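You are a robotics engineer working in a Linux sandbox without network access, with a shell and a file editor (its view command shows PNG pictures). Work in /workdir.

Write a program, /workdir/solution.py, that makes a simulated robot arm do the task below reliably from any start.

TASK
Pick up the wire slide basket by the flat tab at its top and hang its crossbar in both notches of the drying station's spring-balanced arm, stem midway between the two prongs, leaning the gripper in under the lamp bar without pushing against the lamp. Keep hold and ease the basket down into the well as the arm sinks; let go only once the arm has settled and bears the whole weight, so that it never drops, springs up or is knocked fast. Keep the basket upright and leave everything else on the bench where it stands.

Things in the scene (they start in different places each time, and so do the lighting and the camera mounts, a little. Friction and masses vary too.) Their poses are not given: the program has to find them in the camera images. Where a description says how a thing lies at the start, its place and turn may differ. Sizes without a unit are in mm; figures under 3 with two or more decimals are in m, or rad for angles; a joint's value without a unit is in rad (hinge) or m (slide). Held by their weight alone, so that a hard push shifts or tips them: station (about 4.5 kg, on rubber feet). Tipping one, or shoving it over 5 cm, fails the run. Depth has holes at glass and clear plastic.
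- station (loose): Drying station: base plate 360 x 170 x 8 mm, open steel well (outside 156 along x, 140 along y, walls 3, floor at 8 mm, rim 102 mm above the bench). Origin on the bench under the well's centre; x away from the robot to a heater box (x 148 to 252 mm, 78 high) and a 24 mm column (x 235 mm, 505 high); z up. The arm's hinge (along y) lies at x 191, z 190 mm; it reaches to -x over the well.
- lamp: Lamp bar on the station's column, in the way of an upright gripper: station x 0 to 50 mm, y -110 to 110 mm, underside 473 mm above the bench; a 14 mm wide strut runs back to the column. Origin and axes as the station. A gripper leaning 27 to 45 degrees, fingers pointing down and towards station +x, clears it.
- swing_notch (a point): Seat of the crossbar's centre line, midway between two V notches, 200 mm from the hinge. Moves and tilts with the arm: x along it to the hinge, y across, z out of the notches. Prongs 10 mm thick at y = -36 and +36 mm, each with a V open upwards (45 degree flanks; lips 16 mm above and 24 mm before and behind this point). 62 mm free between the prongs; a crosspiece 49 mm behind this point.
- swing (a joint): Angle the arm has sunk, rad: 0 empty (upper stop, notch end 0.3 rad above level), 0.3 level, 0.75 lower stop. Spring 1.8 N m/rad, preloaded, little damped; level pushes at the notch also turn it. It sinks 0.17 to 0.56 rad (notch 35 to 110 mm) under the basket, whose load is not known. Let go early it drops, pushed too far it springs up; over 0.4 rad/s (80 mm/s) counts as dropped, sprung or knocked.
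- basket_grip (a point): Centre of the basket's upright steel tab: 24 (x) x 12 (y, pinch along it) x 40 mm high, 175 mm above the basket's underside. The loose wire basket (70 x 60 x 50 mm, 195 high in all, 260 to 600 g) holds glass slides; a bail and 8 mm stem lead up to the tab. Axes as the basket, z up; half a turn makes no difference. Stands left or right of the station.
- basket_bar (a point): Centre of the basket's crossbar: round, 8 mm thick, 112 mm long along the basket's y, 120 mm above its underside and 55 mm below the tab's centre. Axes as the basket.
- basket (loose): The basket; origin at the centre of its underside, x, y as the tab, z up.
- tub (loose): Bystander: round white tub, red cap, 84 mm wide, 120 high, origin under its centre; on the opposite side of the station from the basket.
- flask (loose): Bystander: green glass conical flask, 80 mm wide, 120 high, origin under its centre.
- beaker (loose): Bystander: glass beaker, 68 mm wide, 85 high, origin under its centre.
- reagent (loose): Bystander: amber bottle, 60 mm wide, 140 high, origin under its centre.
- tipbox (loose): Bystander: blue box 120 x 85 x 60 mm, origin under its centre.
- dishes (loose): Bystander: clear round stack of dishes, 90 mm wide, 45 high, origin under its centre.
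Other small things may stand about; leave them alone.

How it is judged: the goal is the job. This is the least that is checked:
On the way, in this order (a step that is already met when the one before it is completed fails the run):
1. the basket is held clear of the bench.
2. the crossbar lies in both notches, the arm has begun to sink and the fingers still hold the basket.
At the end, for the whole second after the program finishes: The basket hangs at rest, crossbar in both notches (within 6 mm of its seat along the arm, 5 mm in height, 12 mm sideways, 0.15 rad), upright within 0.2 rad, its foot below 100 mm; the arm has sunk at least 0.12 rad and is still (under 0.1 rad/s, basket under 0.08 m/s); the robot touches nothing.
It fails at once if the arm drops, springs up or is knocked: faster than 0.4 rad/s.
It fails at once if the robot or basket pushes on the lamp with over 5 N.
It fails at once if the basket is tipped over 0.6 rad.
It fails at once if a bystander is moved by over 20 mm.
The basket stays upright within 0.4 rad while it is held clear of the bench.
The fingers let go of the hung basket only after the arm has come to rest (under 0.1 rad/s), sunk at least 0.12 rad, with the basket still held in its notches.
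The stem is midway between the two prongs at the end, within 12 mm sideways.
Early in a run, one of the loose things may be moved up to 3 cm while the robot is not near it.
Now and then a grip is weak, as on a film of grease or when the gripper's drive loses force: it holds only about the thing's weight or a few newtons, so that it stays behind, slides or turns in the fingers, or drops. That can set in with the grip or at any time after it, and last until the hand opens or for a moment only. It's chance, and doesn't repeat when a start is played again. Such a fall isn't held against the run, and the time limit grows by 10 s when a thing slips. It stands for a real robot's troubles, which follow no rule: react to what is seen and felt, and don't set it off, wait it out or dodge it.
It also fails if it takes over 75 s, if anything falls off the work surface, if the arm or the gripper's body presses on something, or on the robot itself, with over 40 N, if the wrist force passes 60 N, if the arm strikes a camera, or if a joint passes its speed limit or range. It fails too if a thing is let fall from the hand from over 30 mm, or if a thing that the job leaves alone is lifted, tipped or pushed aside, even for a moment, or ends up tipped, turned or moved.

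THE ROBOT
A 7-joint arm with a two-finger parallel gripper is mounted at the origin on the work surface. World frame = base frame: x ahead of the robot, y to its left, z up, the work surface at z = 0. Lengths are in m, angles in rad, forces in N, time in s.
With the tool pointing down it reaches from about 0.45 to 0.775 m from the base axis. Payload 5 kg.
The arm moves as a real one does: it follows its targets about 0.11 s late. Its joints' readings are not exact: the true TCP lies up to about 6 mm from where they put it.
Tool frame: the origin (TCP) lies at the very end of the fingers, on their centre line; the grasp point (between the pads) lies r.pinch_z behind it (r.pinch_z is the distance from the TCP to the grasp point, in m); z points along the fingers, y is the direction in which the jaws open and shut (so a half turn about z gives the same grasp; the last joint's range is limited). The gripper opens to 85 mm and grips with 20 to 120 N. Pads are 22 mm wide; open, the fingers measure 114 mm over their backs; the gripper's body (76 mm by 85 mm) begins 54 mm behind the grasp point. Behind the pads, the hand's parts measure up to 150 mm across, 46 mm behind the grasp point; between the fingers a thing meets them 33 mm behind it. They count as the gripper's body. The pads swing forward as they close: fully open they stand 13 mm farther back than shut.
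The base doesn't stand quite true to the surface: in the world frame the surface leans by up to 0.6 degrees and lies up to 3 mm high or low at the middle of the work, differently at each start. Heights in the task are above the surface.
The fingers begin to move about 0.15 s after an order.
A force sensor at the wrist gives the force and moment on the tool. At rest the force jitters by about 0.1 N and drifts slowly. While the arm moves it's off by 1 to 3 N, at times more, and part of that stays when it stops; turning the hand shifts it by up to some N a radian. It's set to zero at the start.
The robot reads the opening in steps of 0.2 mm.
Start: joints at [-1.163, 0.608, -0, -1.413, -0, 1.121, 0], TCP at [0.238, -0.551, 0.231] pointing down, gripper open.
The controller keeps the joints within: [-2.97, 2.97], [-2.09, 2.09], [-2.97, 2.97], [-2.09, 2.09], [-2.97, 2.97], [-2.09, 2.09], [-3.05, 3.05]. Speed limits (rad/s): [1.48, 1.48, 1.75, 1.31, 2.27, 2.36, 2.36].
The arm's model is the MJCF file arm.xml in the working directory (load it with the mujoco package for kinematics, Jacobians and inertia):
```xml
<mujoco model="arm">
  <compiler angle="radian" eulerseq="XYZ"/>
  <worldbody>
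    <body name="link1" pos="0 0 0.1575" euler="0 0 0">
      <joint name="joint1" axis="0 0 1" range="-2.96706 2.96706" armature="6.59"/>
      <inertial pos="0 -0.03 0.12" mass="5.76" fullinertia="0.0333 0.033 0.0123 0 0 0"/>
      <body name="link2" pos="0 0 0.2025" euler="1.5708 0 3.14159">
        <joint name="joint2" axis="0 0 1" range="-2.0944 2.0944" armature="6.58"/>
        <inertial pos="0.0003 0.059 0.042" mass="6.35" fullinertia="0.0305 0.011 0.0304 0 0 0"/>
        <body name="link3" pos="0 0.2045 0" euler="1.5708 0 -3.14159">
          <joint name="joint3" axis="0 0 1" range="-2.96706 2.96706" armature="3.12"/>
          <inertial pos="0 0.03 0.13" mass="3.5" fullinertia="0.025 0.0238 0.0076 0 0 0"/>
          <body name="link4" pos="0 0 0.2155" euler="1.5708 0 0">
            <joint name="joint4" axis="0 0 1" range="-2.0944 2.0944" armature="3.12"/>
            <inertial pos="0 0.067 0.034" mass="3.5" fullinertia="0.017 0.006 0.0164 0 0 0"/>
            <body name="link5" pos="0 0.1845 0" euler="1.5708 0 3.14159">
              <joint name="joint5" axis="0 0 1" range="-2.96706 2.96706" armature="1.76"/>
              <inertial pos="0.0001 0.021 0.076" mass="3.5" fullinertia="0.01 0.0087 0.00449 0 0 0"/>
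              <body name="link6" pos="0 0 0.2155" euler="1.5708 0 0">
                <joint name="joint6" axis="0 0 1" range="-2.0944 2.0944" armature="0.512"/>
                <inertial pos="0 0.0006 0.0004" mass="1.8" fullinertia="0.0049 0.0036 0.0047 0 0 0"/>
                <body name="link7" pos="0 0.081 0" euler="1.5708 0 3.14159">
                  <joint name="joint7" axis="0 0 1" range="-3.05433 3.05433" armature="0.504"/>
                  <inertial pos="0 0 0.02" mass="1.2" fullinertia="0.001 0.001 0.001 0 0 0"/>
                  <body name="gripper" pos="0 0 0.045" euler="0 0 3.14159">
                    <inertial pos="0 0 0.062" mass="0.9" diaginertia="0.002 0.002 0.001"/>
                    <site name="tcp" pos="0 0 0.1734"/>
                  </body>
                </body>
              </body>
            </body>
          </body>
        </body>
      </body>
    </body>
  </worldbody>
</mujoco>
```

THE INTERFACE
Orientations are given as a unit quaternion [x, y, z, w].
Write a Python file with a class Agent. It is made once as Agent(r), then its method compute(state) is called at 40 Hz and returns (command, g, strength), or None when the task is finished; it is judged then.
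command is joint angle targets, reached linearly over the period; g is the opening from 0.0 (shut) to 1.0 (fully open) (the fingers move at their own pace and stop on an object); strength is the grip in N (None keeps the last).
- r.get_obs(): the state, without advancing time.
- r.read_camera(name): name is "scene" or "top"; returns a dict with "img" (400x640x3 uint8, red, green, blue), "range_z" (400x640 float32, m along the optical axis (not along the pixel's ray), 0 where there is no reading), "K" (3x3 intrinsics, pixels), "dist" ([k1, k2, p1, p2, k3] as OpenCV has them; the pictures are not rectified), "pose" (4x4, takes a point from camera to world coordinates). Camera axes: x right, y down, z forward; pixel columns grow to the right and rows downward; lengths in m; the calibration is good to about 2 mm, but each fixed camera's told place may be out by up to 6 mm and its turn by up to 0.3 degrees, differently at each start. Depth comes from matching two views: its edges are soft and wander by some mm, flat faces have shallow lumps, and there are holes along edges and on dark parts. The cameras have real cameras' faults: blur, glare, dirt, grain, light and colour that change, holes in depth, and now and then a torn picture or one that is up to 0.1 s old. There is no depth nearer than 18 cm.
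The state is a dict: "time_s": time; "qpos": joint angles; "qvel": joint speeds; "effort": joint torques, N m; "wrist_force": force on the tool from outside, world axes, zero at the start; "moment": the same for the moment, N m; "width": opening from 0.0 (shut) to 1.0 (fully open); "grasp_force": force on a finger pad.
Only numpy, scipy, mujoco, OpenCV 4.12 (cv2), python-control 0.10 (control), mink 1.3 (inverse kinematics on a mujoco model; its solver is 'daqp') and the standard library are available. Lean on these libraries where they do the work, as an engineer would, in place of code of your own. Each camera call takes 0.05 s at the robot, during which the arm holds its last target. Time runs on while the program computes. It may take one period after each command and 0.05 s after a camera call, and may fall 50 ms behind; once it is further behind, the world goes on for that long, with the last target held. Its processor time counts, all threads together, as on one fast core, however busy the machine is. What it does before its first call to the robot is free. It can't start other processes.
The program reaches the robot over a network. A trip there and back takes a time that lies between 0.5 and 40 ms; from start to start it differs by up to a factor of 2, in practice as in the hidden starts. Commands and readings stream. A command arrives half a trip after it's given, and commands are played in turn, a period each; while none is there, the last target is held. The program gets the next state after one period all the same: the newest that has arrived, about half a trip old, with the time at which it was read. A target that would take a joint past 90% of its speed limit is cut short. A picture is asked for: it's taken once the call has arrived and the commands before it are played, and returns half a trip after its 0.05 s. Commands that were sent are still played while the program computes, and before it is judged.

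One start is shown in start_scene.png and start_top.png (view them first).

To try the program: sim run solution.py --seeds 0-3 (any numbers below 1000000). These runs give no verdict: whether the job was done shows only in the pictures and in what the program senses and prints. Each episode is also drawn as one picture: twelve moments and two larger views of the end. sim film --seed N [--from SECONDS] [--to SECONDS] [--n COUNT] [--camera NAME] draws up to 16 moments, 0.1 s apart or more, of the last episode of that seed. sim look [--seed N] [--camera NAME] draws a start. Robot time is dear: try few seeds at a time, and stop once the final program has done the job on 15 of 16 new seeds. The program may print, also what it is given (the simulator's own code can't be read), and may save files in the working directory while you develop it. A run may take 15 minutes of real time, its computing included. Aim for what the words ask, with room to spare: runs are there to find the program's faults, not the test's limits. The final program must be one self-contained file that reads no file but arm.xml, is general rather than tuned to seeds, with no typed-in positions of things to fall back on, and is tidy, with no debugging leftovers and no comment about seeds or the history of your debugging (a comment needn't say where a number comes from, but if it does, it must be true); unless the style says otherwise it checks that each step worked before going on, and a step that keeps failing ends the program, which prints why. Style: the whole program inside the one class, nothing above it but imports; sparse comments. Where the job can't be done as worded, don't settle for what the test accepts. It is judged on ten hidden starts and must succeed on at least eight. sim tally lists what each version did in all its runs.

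View /workdir/start_scene.png

View /workdir/start_top.png

```bash
cd /workdir; ls -la; cat arm.xml | head -5; sim --help; nproc; python -V
```

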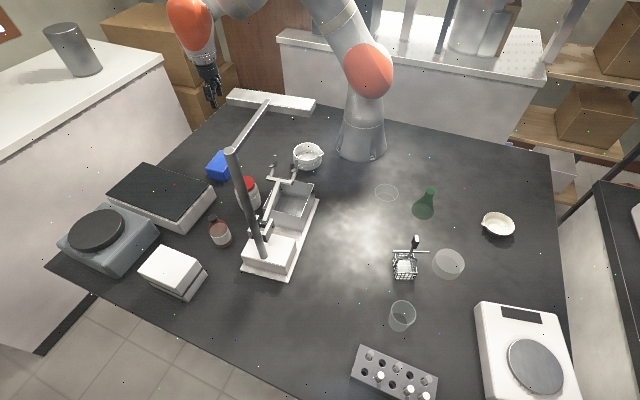

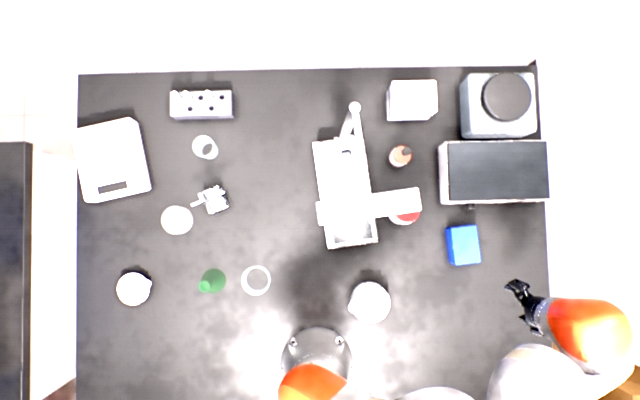

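```text
total 548
drwxr-xr-x  3 agent agent   4096 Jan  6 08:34 .
drwxr-xr-x 23 root  root    4096 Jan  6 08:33 ..
-rw-r--r--  1 agent agent   2247 Jan  1  1970 arm.xml
drwxr-xr-x  2 agent agent   4096 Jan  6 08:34 pics
-rw-r--r--  1 agent agent 358285 Jan  1  1970 start_scene.png
-rw-r--r--  1 agent agent 184295 Jan  1  1970 start_top.png
<mujoco model="arm">
  <compiler angle="radian" eulerseq="XYZ"/>
  <worldbody>
    <body name="link1" pos="0 0 0.1575" euler="0 0 0">
      <joint name="joint1" axis="0 0 1" range="-2.96706 2.96706" armature="6.59"/>
usage: sim [-h] {run,look,film,tally} ...

positional arguments:
  {run,look,film,tally}

options:
  -h, --help            show this help message and exit
4
Python 3.13.15
```

```bash
cd /workdir; sim run --help; sim look --help; sim film --help; sim tally; ls pics; python -c "import matplotlib; print(matplotlib.__version__)"; pip list 2>/dev/null
```

```text
usage: sim run [-h] [--seeds SEEDS] [--film] program

positional arguments:
  program

options:
  -h, --help     show this help message and exit
  --seeds SEEDS
  --film
usage: sim look [-h] [--seed SEED] [--camera CAMERA]

options:
  -h, --help       show this help message and exit
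  --seed SEED
  --camera CAMERA
usage: sim film [-h] [--seed SEED] [--from START] [--to STOP] [--n N]
                [--camera CAMERA]

options:
  -h, --help       show this help message and exit
  --seed SEED
  --from START
  --to STOP
  --n N
  --camera CAMERA
no runs yet
3.11.2
```

```bash
cd /workdir; mkdir -p data; cat > cap.py <<'E'
import numpy as np, pickle, time, os
class Agent:
    def __init__(s, r):
        s.r=r
        o=r.get_obs(); print(o, r.pinch_z, [a for a in dir(r) if not a.startswith('_')])
        d={'scene':[], 'top':[], 'obs':o}
        for i in range(6):
            for c in ('scene','top'):
                d[c].append(r.read_camera(c))
        n=len(os.listdir('/workdir/data'))
        pickle.dump(d,open('/workdir/data/c%d_%d.pkl'%(n,os.getpid()),'wb'))
        print(n, r.get_obs()['time_s'])
        for c in ('scene','top'): print(d[c][0]['K'],d[c][0]['dist'],d[c][0]['pose'])
    def compute(s, st): return None
E
sim run cap.py --seeds 0-3; ls data pics
```

```text
seed 0: ran (2.28 s)
  peaks (forces smoothed over 0.04 s; joint_speed as a share of its limit): {'wrist_N': 0.02, 'joint_speed': 0.0}
  printed:
    {'time_s': 0.0, 'qpos': array([-1.16300403e+00,  6.07797952e-01,  7.46431154e-06, -1.41319810e+00,
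            8.41988056e-08,  1.12059063e+00,  7.42302071e-06]), 'qvel': array([-0.00235574, -0.00116696, -0.00152156, -0.00021026,  0.00099988,
            0.0031504 ,  0.00057851]), 'effort': array([-1.28300621e-01, -5.81998299e+01, -5.34264281e-01,  2.38733537e+01,
           -6.48267981e-01,  2.79784251e-03,  2.00226856e-02]), 'wrist_force': array([0., 0., 0.]), 'moment': array([-0.00232771, -0.00150565, -0.00350125]), 'grasp_force': 0.0, 'width': 0.9996604215456675} 0.0187 ['IKError', 'get_obs', 'pinch_z', 'read_camera']
    0 0.9583
    [[290.55555556   0.         319.77777778]
     [  0.         290.55555556 199.77777778]
     [  0.           0.           1.        ]] [0. 0. 0. 0. 0.] [[-0.44177929  0.71502097 -0.54182661  1.01721805]
     [ 0.89703787  0.36042844 -0.25576237  0.23791745]
     [ 0.01241426 -0.59902951 -0.80063071  0.89949719]
     [ 0.          0.          0.          1.        ]]
    [[391.58   0.   319.92]
     [  0.   391.13 198.51]
     [  0.     0.     1.  ]] [-0.05389  0.05909 -0.00084  0.00067 -0.01916] [[-0.00735643 -0.99808968  0.06134223  0.45845353]
     [-0.99996725  0.0075495   0.0029162  -0.01813246]
     [-0.00337373 -0.06131877 -0.99811253  1.30144137]
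     [ 0.          0.          0.          1.        ]]
seed 1: ran (2.28 s)
  peaks (forces smoothed over 0.04 s; joint_speed as a share of its limit): {'wrist_N': 0.03, 'joint_speed': 0.0}
  printed:
    {'time_s': 0.0, 'qpos': array([-1.16299912e+00,  6.07802338e-01,  8.29671246e-07, -1.41320284e+00,
            1.33031486e-06,  1.12060351e+00, -1.92063335e-06]), 'qvel': array([-0.00233727,  0.00014583,  0.00269222,  0.00190936,  0.00124057,
            0.00157934,  0.00085805]), 'effort': array([ 4.51524378e-01, -5.82587132e+01, -2.50989413e-01,  2.38607938e+01,
           -6.03654797e-01,  1.82156470e-02,  1.95536744e-02]), 'wrist_force': array([0., 0., 0.]), 'moment': array([ 0.00345506, -0.00790503,  0.00233878]), 'grasp_force': 0.0, 'width': 0.9996604215456675} 0.0187 ['IKError', 'get_obs', 'pinch_z', 'read_camera']
    3 0.9583
    [[290.55555556   0.         319.77777778]
     [  0.         290.55555556 199.77777778]
     [  0.           0.           1.        ]] [0. 0. 0. 0. 0.] [[-0.39329795  0.72218773 -0.56900053  1.02692717]
     [ 0.91936647  0.31501245 -0.23565325  0.22197413]
     [ 0.00905636 -0.61580195 -0.78784894  0.8527626 ]
     [ 0.          0.          0.          1.        ]]
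    [[391.58   0.   319.92]
     [  0.   391.13 198.51]
     [  0.     0.     1.  ]] [-0.05389  0.05909 -0.00084  0.00067 -0.01916] [[-2.01690115e-02 -9.97794363e-01  6.32425466e-02  4.51658111e-01]
     [-9.99795576e-01  2.02184774e-02  1.42218280e-04  4.07822744e-04]
     [-1.42057259e-03 -6.32267499e-02 -9.97998176e-01  1.32036769e+00]
     [ 0.00000000e+00  0.00000000e+00  0.00000000e+00  1.00000000e+00]]
seed 2: ran (2.29 s)
  peaks (forces smoothed over 0.04 s; joint_speed as a share of its limit): {'wrist_N': 0.03, 'joint_speed': 0.0}
  printed:
    {'time_s': 0.0, 'qpos': array([-1.16299281e+00,  6.07802589e-01,  4.02933662e-06, -1.41319865e+00,
           -3.84596045e-06,  1.12060718e+00,  1.13896652e-06]), 'qvel': array([ 0.00143463,  0.00070437,  0.00146458, -0.00159249,  0.00083046,
            0.00136521,  0.00031636]), 'effort': array([-2.64551571e-01, -5.81794784e+01, -6.20622859e-01,  2.38809940e+01,
           -6.48242105e-01,  2.67627483e-03, -3.25273390e-03]), 'wrist_force': array([0., 0., 0.]), 'moment': array([ 0.00087015,  0.00453961, -0.00247244]), 'grasp_force': 0.0, 'width': 0.9996604215456675} 0.0187 ['IKError', 'get_obs', 'pinch_z', 'read_camera']
    2 0.975
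    [[290.55555556   0.         319.77777778]
     [  0.         290.55555556 199.77777778]
     [  0.           0.           1.        ]] [0. 0. 0. 0. 0.] [[-0.44293553  0.71283562 -0.54375867  1.03481213]
     [ 0.89651748  0.34672275 -0.27575306  0.24295531]
     [-0.00803311 -0.60962998 -0.79264542  0.88335593]
     [ 0.          0.          0.          1.        ]]
    [[391.58   0.   319.92]
     [  0.   391.13 198.51]
     [  0.     0.     1.  ]] [-0.05389  0.05909 -0.00084  0.00067 -0.01916] [[ 0.01456747 -0.99752485  0.06878926  0.44982113]
     [-0.99971833 -0.01581954 -0.01769201  0.00744722]
     [ 0.01873643 -0.06851216 -0.99747433  1.32457197]
     [ 0.          0.          0.          1.        ]]
seed 3: ran (2.2 s)
  peaks (forces smoothed over 0.04 s; joint_speed as a share of its limit): {'wrist_N': 0.02, 'joint_speed': 0.0}
  printed:
    {'time_s': 0.0, 'qpos': array([-1.16299730e+00,  6.07801616e-01, -8.12735705e-07, -1.41319921e+00,
            7.84540992e-06,  1.12060086e+00,  2.72561179e-06]), 'qvel': array([ 9.15998206e-05,  1.38159284e-03, -5.03997546e-04, -6.76417771e-04,
           -8.59286283e-05, -7.55920496e-04, -7.22197893e-05]), 'effort': array([-5.86895594e-01, -5.84100150e+01, -7.78496753e-01,  2.37585520e+01,
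           -6.61292608e-01,  3.48559674e-02,  2.41058686e-02]), 'wrist_force': array([0., 0., 0.]), 'moment': array([-0.0022995 , -0.00319671, -0.00488833]), 'grasp_force': 0.0, 'width': 0.9996604215456675} 0.0187 ['IKError', 'get_obs', 'pinch_z', 'read_camera']
    1 0.8917
    [[290.55555556   0.         319.77777778]
     [  0.         290.55555556 199.77777778]
     [  0.           0.           1.        ]] [0. 0. 0. 0. 0.] [[-0.42883182  0.72492486 -0.53906142  1.02681468]
     [ 0.90335442  0.33924995 -0.26241239  0.23109146]
     [-0.0073527  -0.5994943  -0.80034525  0.8859915 ]
     [ 0.          0.          0.          1.        ]]
    [[391.58   0.   319.92]
     [  0.   391.13 198.51]
     [  0.     0.     1.  ]] [-0.05389  0.05909 -0.00084  0.00067 -0.01916] [[ 0.0235252  -0.99863313  0.04667363  0.45203407]
     [-0.99965288 -0.02294399  0.01294972 -0.00397203]
     [-0.01186114 -0.04696207 -0.99882625  1.32312886]
     [ 0.          0.          0.          1.        ]]
4 run
data:
c0_946.pkl
c1_949.pkl
c2_948.pkl
c3_951.pkl

pics:
```

```bash
cd /workdir; cd data; mv c0_* s0.pkl; mv c3_* s1.pkl; mv c2_* s2.pkl; mv c1_* s3.pkl; cd ..; cat > v.py <<'E'
import pickle,numpy as np,cv2
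rows=[]
for s in range(4):
    d=pickle.load(open(f'data/s{s}.pkl','rb'))
    rows.append(np.hstack([d[c][0]['img'][...,::-1] for c in('scene','top')]))
cv2.imwrite('a.png',np.vstack(rows))
def cloud(f):
    h,w=f['range_z'].shape
    uv=np.stack(np.meshgrid(np.arange(w),np.arange(h)),-1).reshape(-1,1,2).astype(np.float64)
    n=cv2.undistortPoints(uv,f['K'],np.array(f['dist'])).reshape(h,w,2)
    z=f['range_z'][...,None]
    P=np.concatenate([n*z,z],-1)@f['pose'][:3,:3].T+f['pose'][:3,3]
    P[z[...,0]==0]=np.nan
    return P
rows=[]
for s in range(4):
    d=pickle.load(open(f'data/s{s}.pkl','rb'))
    r=[]
    for c in('scene','top'):
        z=cloud(d[c][0])[...,2]
        im=cv2.applyColorMap(np.clip(np.nan_to_num(z+.02)/.3*255,0,255).astype(np.uint8),cv2.COLORMAP_TURBO); im[np.isnan(z)]=0
        r.append(im)
    rows.append(np.hstack(r))
cv2.imwrite('b.png',np.vstack(rows))
E
python v.py
```

View /workdir/a.png

View /workdir/b.png

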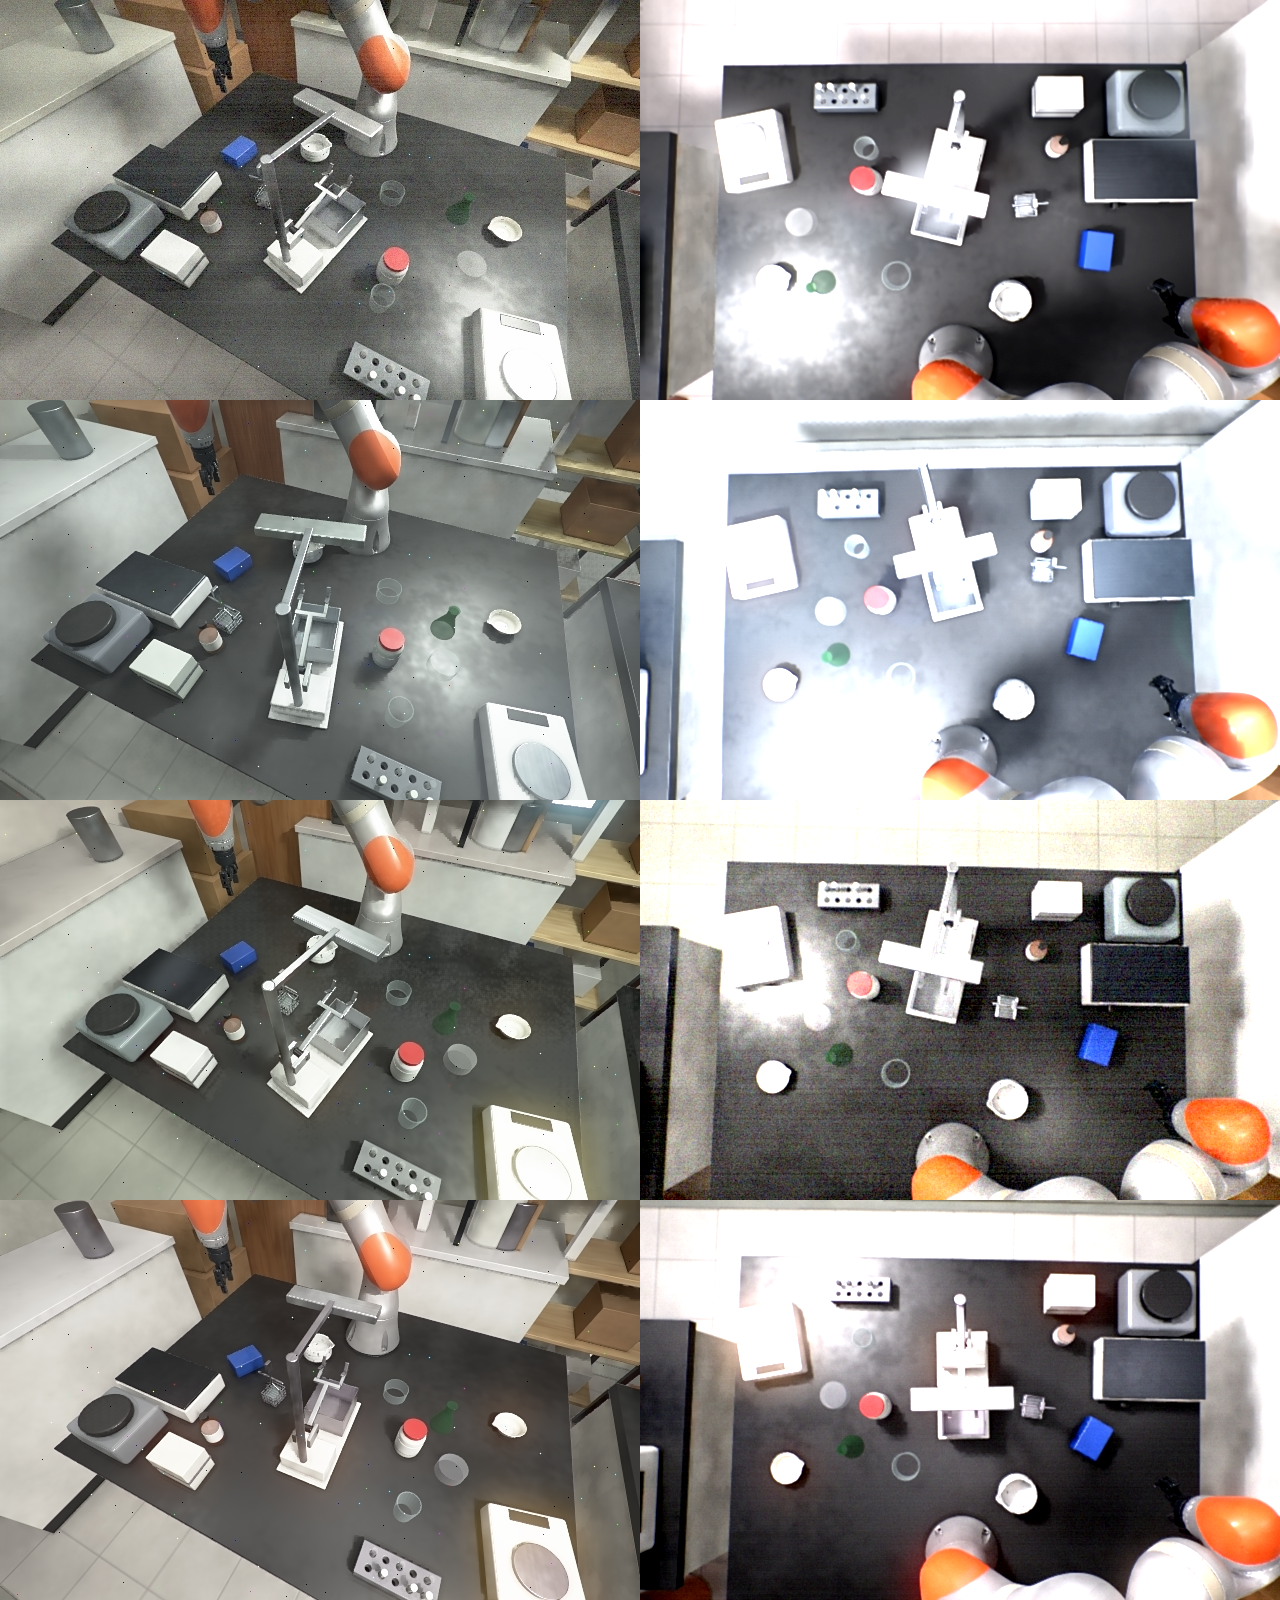

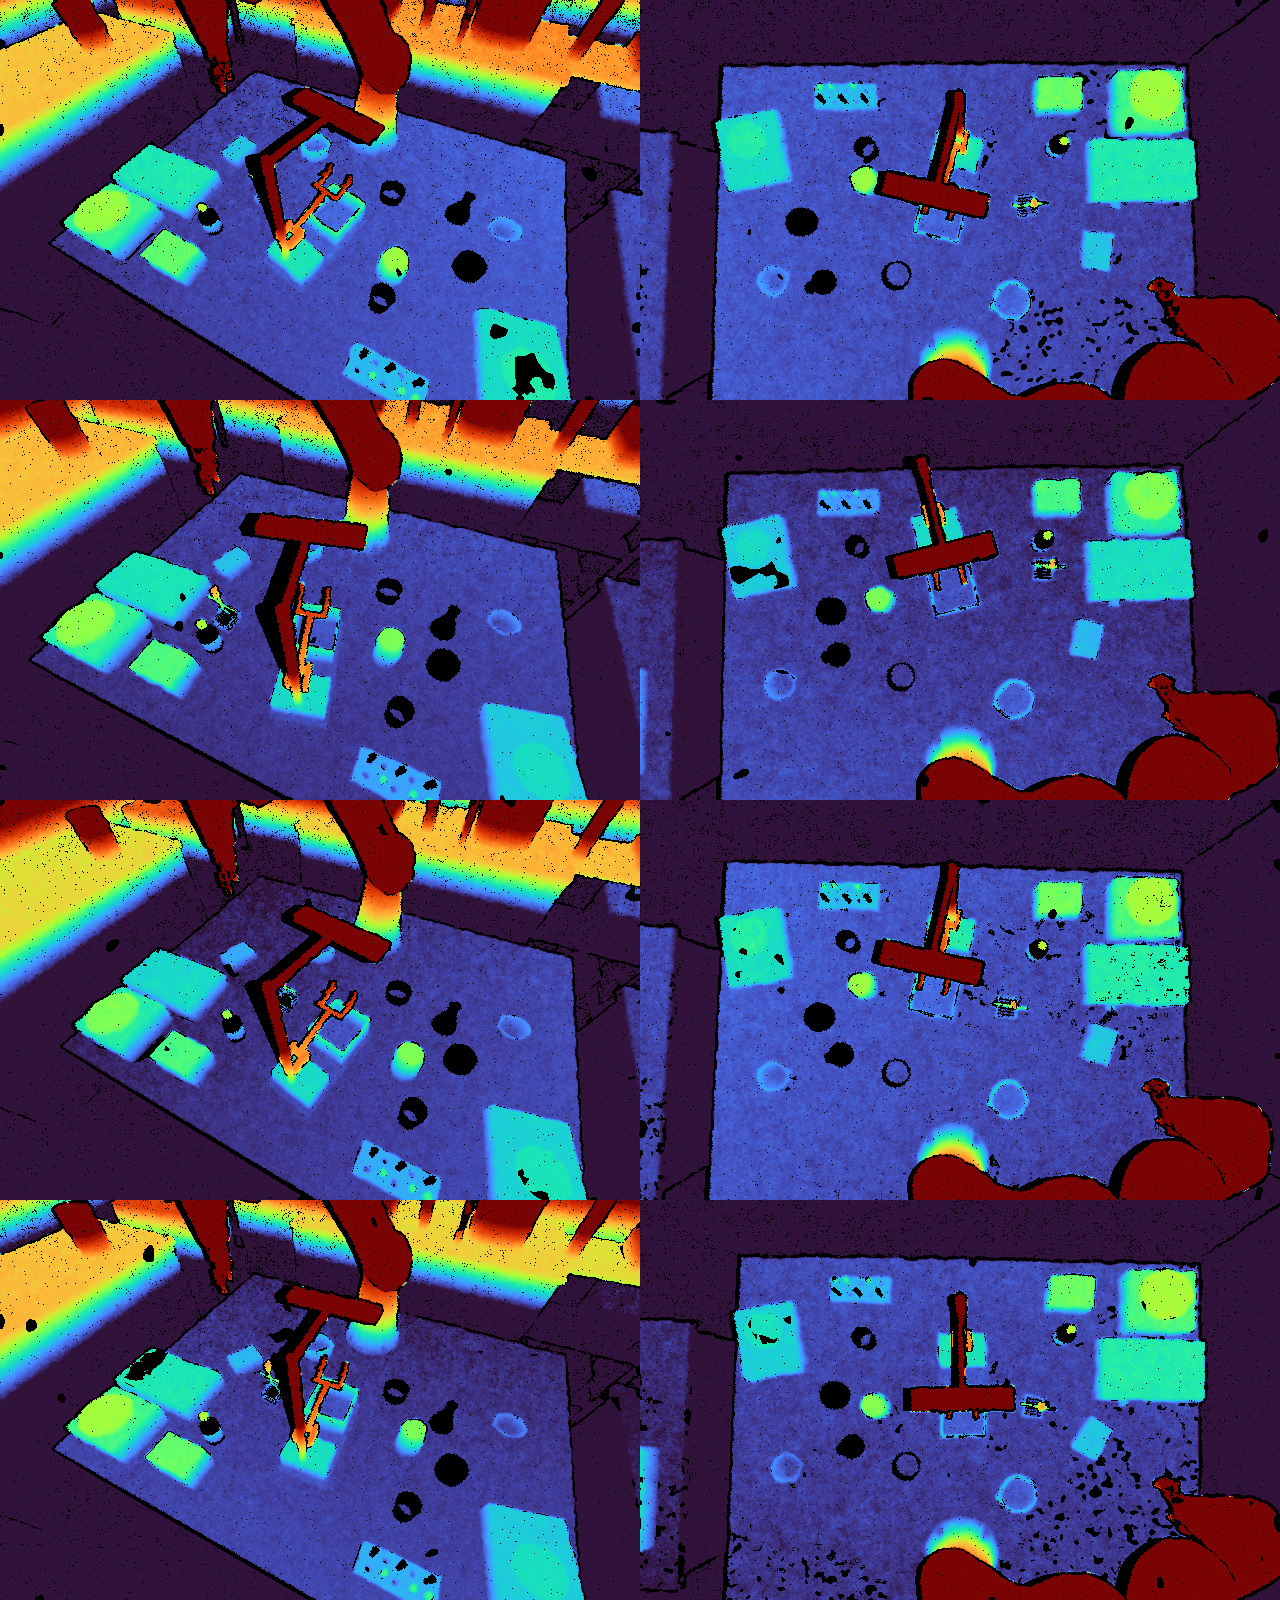

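```bash
cd /workdir; cat > u.py <<'E'
import pickle,numpy as np,cv2,warnings
warnings.simplefilter('ignore')
import matplotlib; matplotlib.use('Agg'); import matplotlib.pyplot as plt
def cloud(f,z=None):
    h,w=f['range_z'].shape
    uv=np.stack(np.meshgrid(np.arange(w),np.arange(h)),-1).reshape(-1,1,2).astype(np.float64)
    n=cv2.undistortPoints(uv,f['K'],np.array(f['dist'])).reshape(h,w,2)
    z=(f['range_z'] if z is None else z)[...,None]
    P=np.concatenate([n*z,z],-1)@f['pose'][:3,:3].T+f['pose'][:3,3]
    P[z[...,0]==0]=np.nan
    return P
def med(fs):
    Z=np.array([f['range_z'] for f in fs]);Z[Z==0]=np.nan
    return cloud(fs[0],np.nan_to_num(np.nanmedian(Z,0)))
def proj(f,p):
    T=np.linalg.inv(f['pose']);p=np.atleast_2d(p)@T[:3,:3].T+T[:3,3]
    return cv2.projectPoints(p,np.zeros(3),np.zeros(3),f['K'],np.array(f['dist']))[0][:,0]
E
cat > v2.py <<'E'
from u import *
fig,ax=plt.subplots(4,6,figsize=(21,14))
for s,(u,v) in enumerate([(388,205),(405,168),(368,207),(395,207)]):
    d=pickle.load(open(f'data/s{s}.pkl','rb'))
    P=med(d['top']); im=np.mean([f['img'] for f in d['top']],0).astype(np.uint8)
    sl=np.s_[v-25:v+25,u-28:u+28]
    ax[s,0].imshow(im[sl]); ax[s,1].imshow(P[sl][...,2],cmap='turbo',vmin=0,vmax=.2)
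    ax[s,2].imshow(cloud(d['top'][0])[sl][...,2],cmap='turbo',vmin=0,vmax=.2)
    p=P[sl].reshape(-1,3); c=np.nanmean(p[p[:,2]>.16],0)
    Q=med(d['scene']).reshape(-1,3); q=Q[(np.linalg.norm(Q[:,:2]-c[:2],axis=1)<.08)&(Q[:,2]>.02)]
    p=p[p[:,2]>.02]
    ax[s,3].scatter(p[:,1],p[:,0],c=p[:,2],cmap='turbo',vmin=0,vmax=.2,s=14);ax[s,3].set_aspect(1)
    ax[s,4].plot(p[:,1],p[:,2],'b.',q[:,1],q[:,2],'r.');ax[s,4].set_aspect(1)
    uu,vv=proj(d['scene'][0],[c[0],c[1],.1])[0].astype(int)
    ax[s,5].imshow(np.mean([f['img'] for f in d['scene']],0).astype(np.uint8)[vv-35:vv+35,uu-35:uu+35])
plt.tight_layout();plt.savefig('a.png',dpi=80)
fig,ax=plt.subplots(4,3,figsize=(21,20))
for s in range(4):
    d=pickle.load(open(f'data/s{s}.pkl','rb'))
    p=med(d['top']).reshape(-1,3);q=med(d['scene']).reshape(-1,3)
    l=p[(p[:,2]>.46)&(p[:,2]<.52)&(p[:,0]>.4)&(abs(p[:,1])<.25)]
    r=cv2.minAreaRect(l[l[:,0]<np.percentile(l[:,0],70)][:,:2].astype(np.float32));print(r)
    a=np.radians((r[2]+45)%90-45);R=np.array([[np.cos(a),-np.sin(a),0],[np.sin(a),np.cos(a),0],[0,0,1]])
    for pp,col in((p,'b'),(q,'r')):
        x=(pp-[*r[0],0])@R+[.025,0,0]; x=x[(abs(x[:,1])<.13)&(x[:,0]>-.13)&(x[:,0]<.3)]
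        y=x[x[:,2]>.4];ax[s,0].plot(y[:,0],y[:,1],col+'.',ms=2)
        y=x[(x[:,2]<.3)&(x[:,2]>.06)];ax[s,1].plot(y[:,0],y[:,1],col+'.',ms=2)
        ax[s,2].plot(x[:,0],x[:,2],col+'.',ms=1)
    for k in range(3):ax[s,k].set_aspect(1);ax[s,k].grid()
plt.tight_layout();plt.savefig('b.png',dpi=80)
E
python v2.py
```

View /workdir/a.png

View /workdir/b.png

```text
((0.5188589096069336, 0.03427411615848541), (0.22067445516586304, 0.052204858511686325), 76.03921508789062)
((0.6002538800239563, 0.03150159865617752), (0.05256012827157974, 0.2200130671262741), 10.689879417419434)
((0.586500883102417, 0.05509151890873909), (0.218377947807312, 0.05668216943740845), 78.32405090332031)
((0.4875626862049103, 0.0017528831958770752), (0.2235451191663742, 0.04374142363667488), 89.96089172363281)
```

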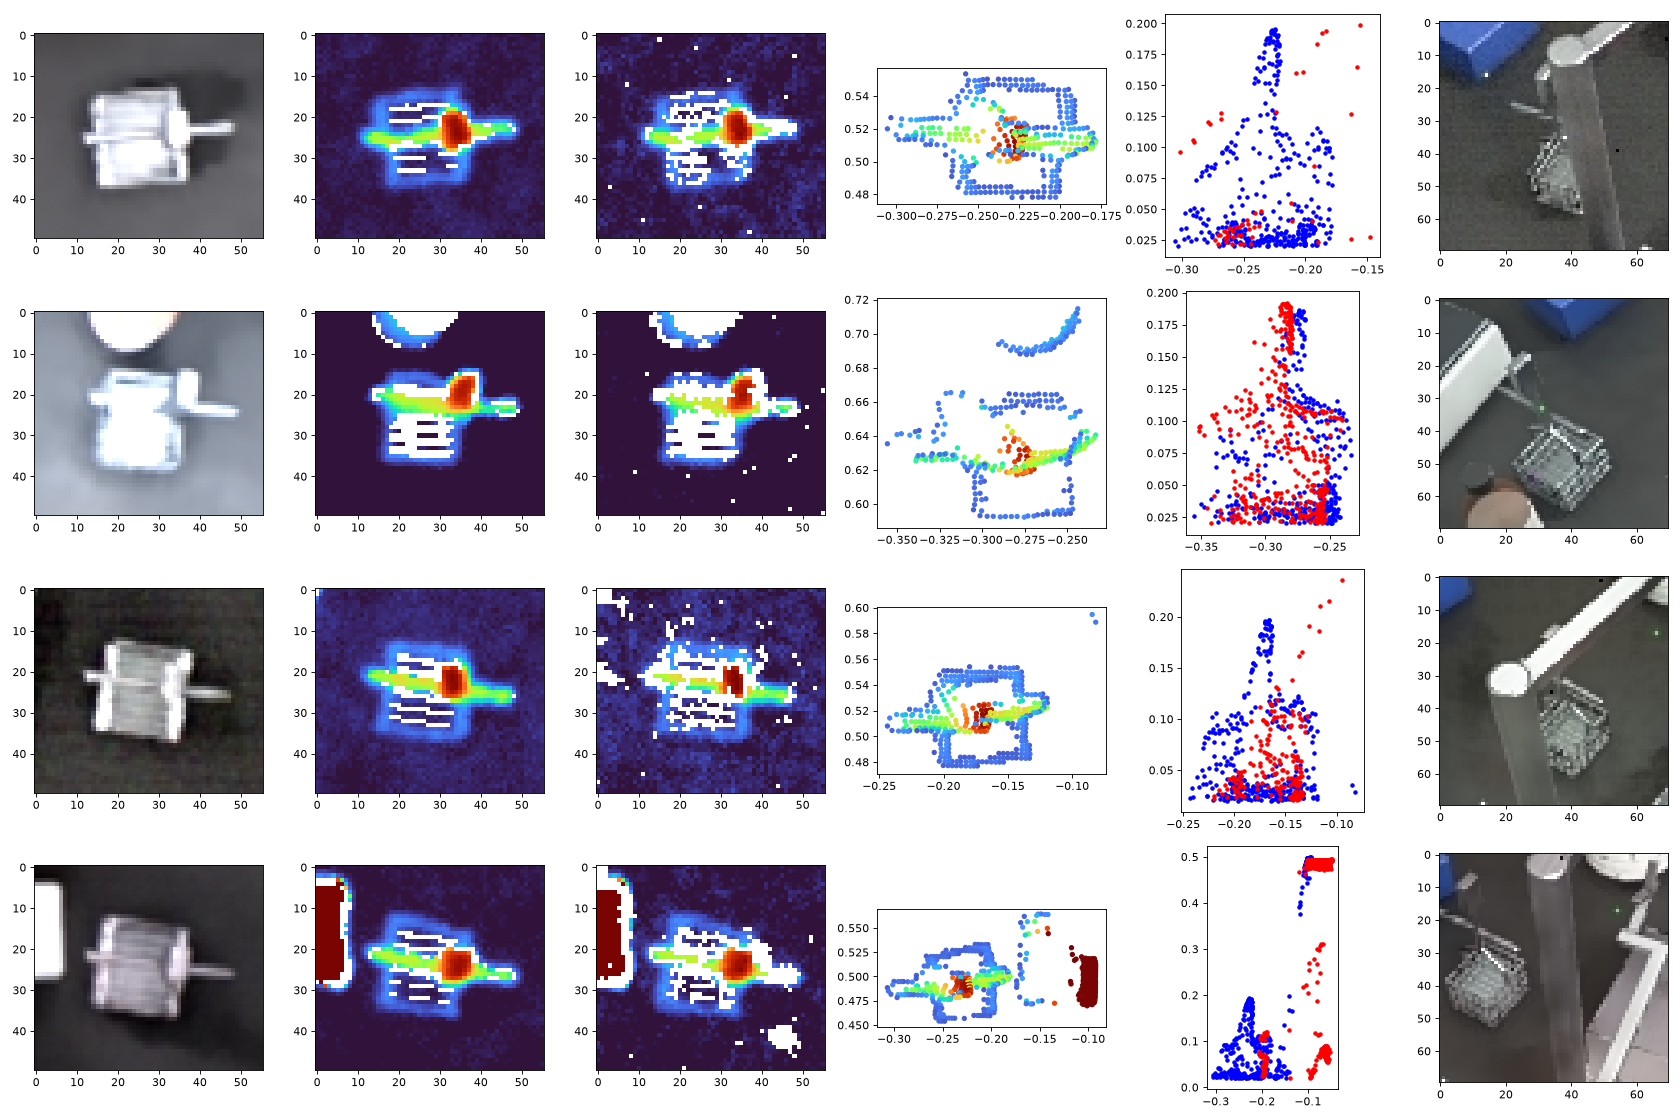

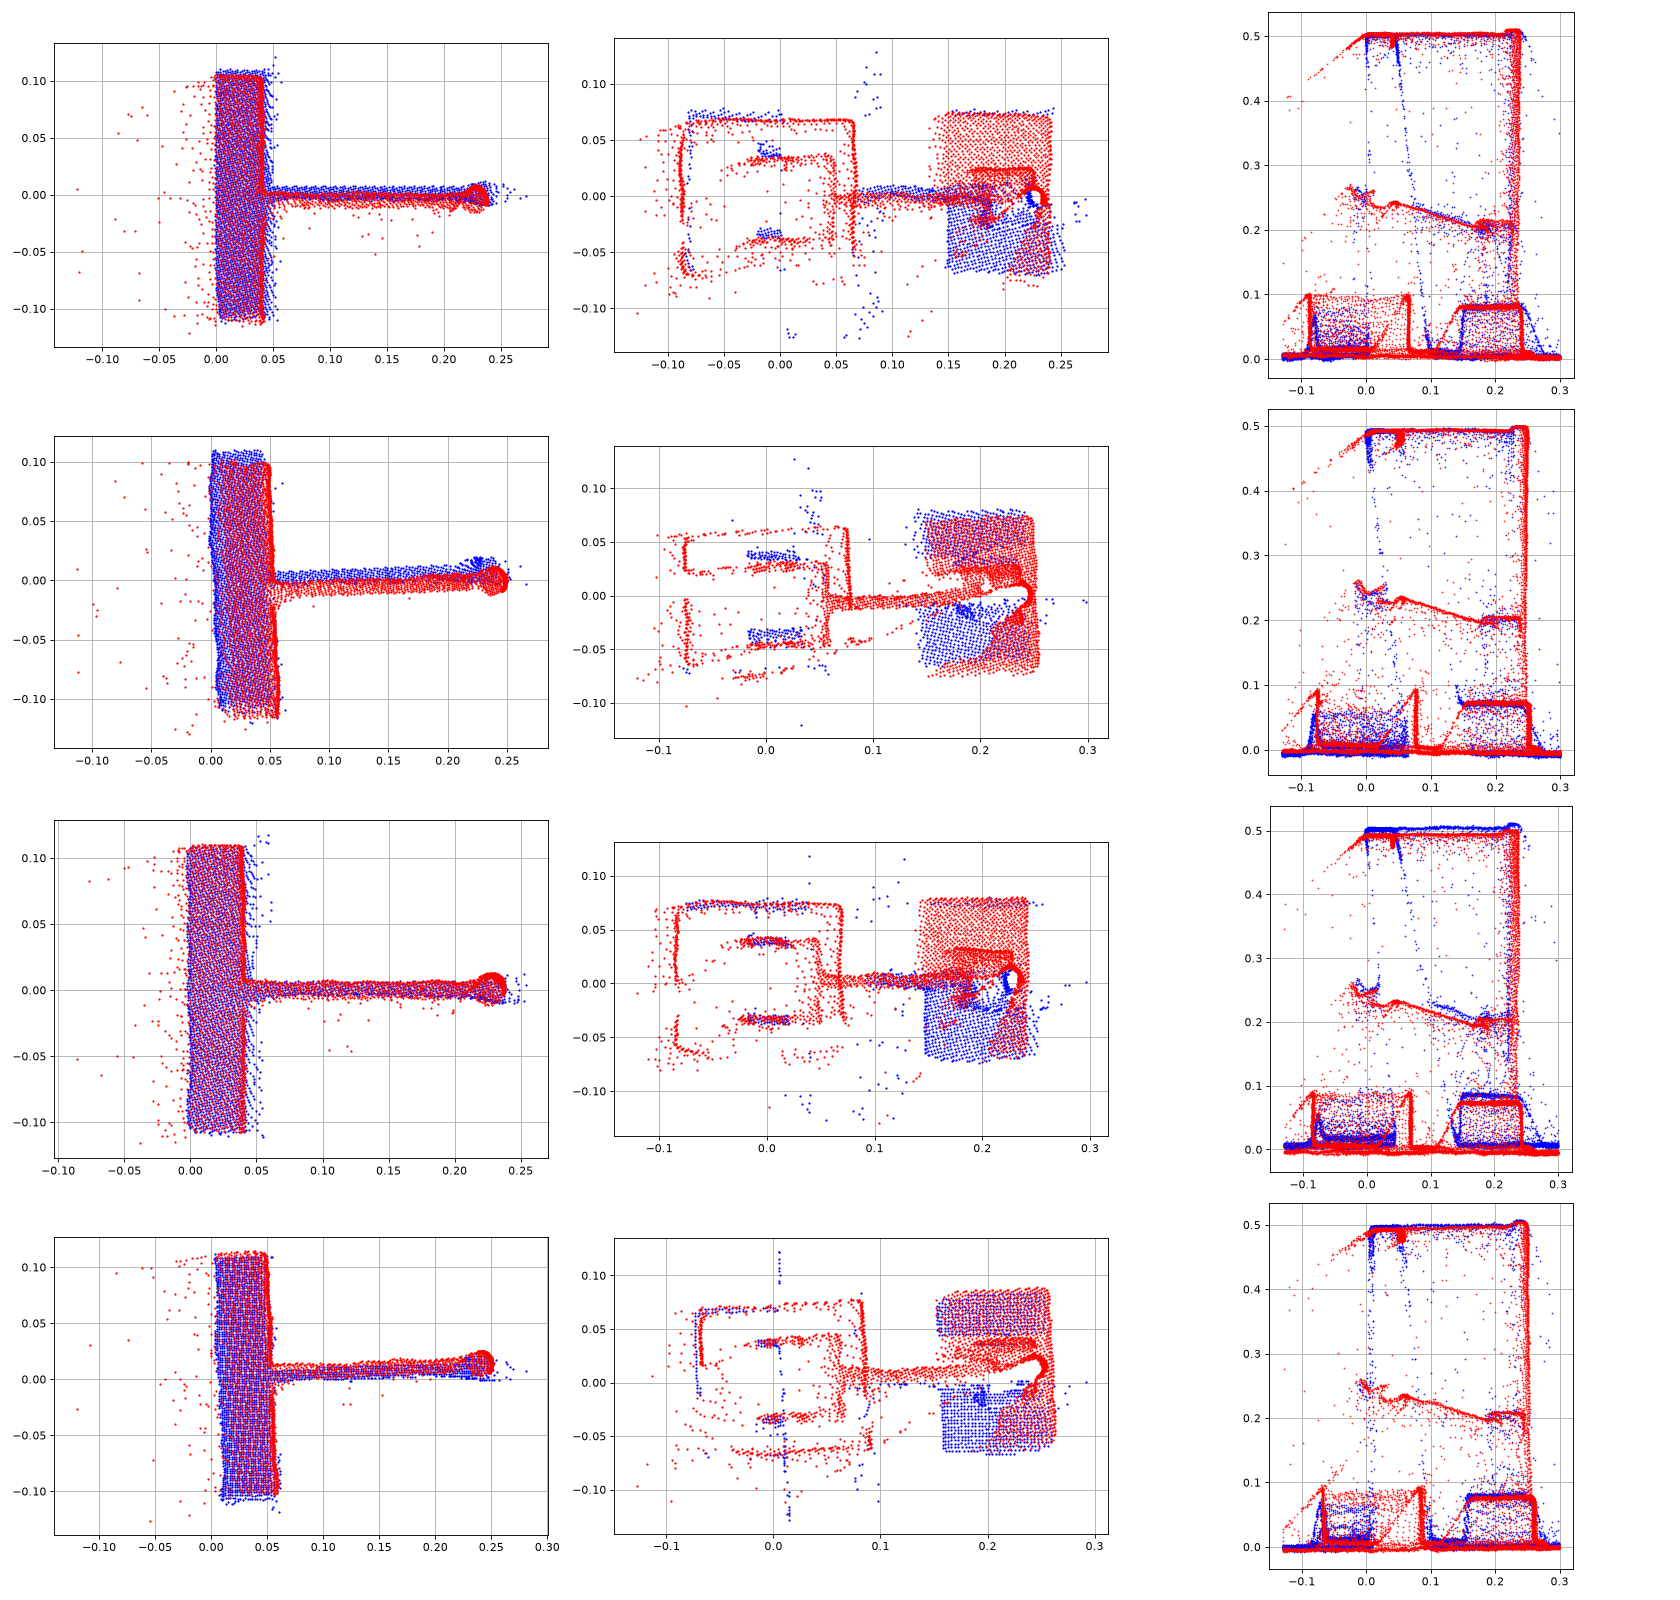

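```bash
cd /workdir; cat > cap.py <<'E'
import numpy as np, pickle, time, os
class Agent:
    def __init__(s, r):
        d={'scene':[], 'top':[]}
        for i in range(5):
            for c in ('scene','top'):
                d[c].append(r.read_camera(c))
        k='%08d'%(abs(d['top'][0]['pose'][0,3])*1e8)
        pickle.dump(d,open('/workdir/data/k%s.pkl'%k,'wb')); print(k)
    def compute(s, st): return None
E
sim run cap.py --seeds 4-15 > o.txt; python - <<'E'
import re,os
t=open('/workdir/o.txt').read()
for s,k in re.findall(r'seed (\d+):.*?printed:\s+(\d+)',t,re.S): os.rename(f'data/k{k}.pkl',f'data/s{s}.pkl')
E
cat > v3.py <<'E'
from u import *
ims=[]
for s in range(16):
    d=pickle.load(open(f'data/s{s}.pkl','rb'))
    p=med(d['top']).reshape(-1,3)
    l=p[(p[:,2]>.48)&(p[:,2]<.52)&(p[:,0]>.35)&(abs(p[:,1])<.25)]
    r=cv2.minAreaRect(l[l[:,0]<np.percentile(l[:,0],70)][:,:2].astype(np.float32))
    a=np.radians((r[2]+45)%90-45);R=np.array([[np.cos(a),-np.sin(a)],[np.sin(a),np.cos(a)]]);o=r[0]-R[:,0]*.025
    x=(p[:,:2]-o)@R
    b=p[(p[:,2]>.165)&(p[:,2]<.21)&(abs(x[:,1])>.14)&(abs(x[:,1])<.45)&(abs(x[:,0])<.2)]
    b=np.median(b,0)
    print(s,o.round(3),round(a,2),b.round(3),((b[:2]-o)@R).round(3))
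    ims.append(d['top'][0]['img'][60:340,120:520,::-1])
cv2.imwrite('a.png',np.vstack([np.hstack(ims[i:i+4]) for i in range(0,16,4)]))
print('min wrist radius',np.sqrt(.42**2+.4**2+2*.42*.4*np.cos(2.09)))
E
python v3.py
```

View /workdir/a.png

```text
0 [0.495 0.042] -0.24 [ 0.512 -0.225  0.185] [ 0.081 -0.255]
1 [0.574 0.028] 0.2 [ 0.626 -0.274  0.179] [-0.01  -0.306]
2 [0.56  0.061] -0.2 [ 0.515 -0.167  0.183] [ 0.002 -0.233]
3 [0.462 0.002] 0.01 [ 0.489 -0.226  0.183] [ 0.024 -0.228]
4 [ 0.533 -0.007] -0.22 [ 0.5   -0.223  0.185] [ 0.014 -0.218]
5 [0.53  0.002] -0.06 [0.553 0.252 0.182] [0.007 0.251]
6 [0.474 0.06 ] -0.0 [0.555 0.237 0.178] [0.081 0.177]
7 [ 0.54  -0.027] -0.12 [ 0.479 -0.332  0.183] [-0.024 -0.31 ]
8 [0.557 0.024] 0.1 [0.463 0.373 0.187] [-0.059  0.357]
9 [0.512 0.076] 0.13 [0.537 0.338 0.178] [0.059 0.256]
10 [ 0.601 -0.01 ] -0.16 [ 0.615 -0.176  0.185] [ 0.041 -0.162]
11 [0.542 0.099] -0.22 [0.672 0.225 0.201] [0.1   0.152]
12 [0.484 0.145] -0.17 [ 0.59  -0.264  0.184] [ 0.174 -0.385]
13 [0.589 0.035] -0.12 [ 0.686 -0.2    0.182] [ 0.125 -0.222]
14 [ 0.521 -0.094] 0.17 [0.623 0.336 0.184] [0.175 0.406]
15 [0.493 0.079] -0.23 [0.531 0.232 0.184] [0.003 0.157]
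min wrist radius 0.41192296043166177
```

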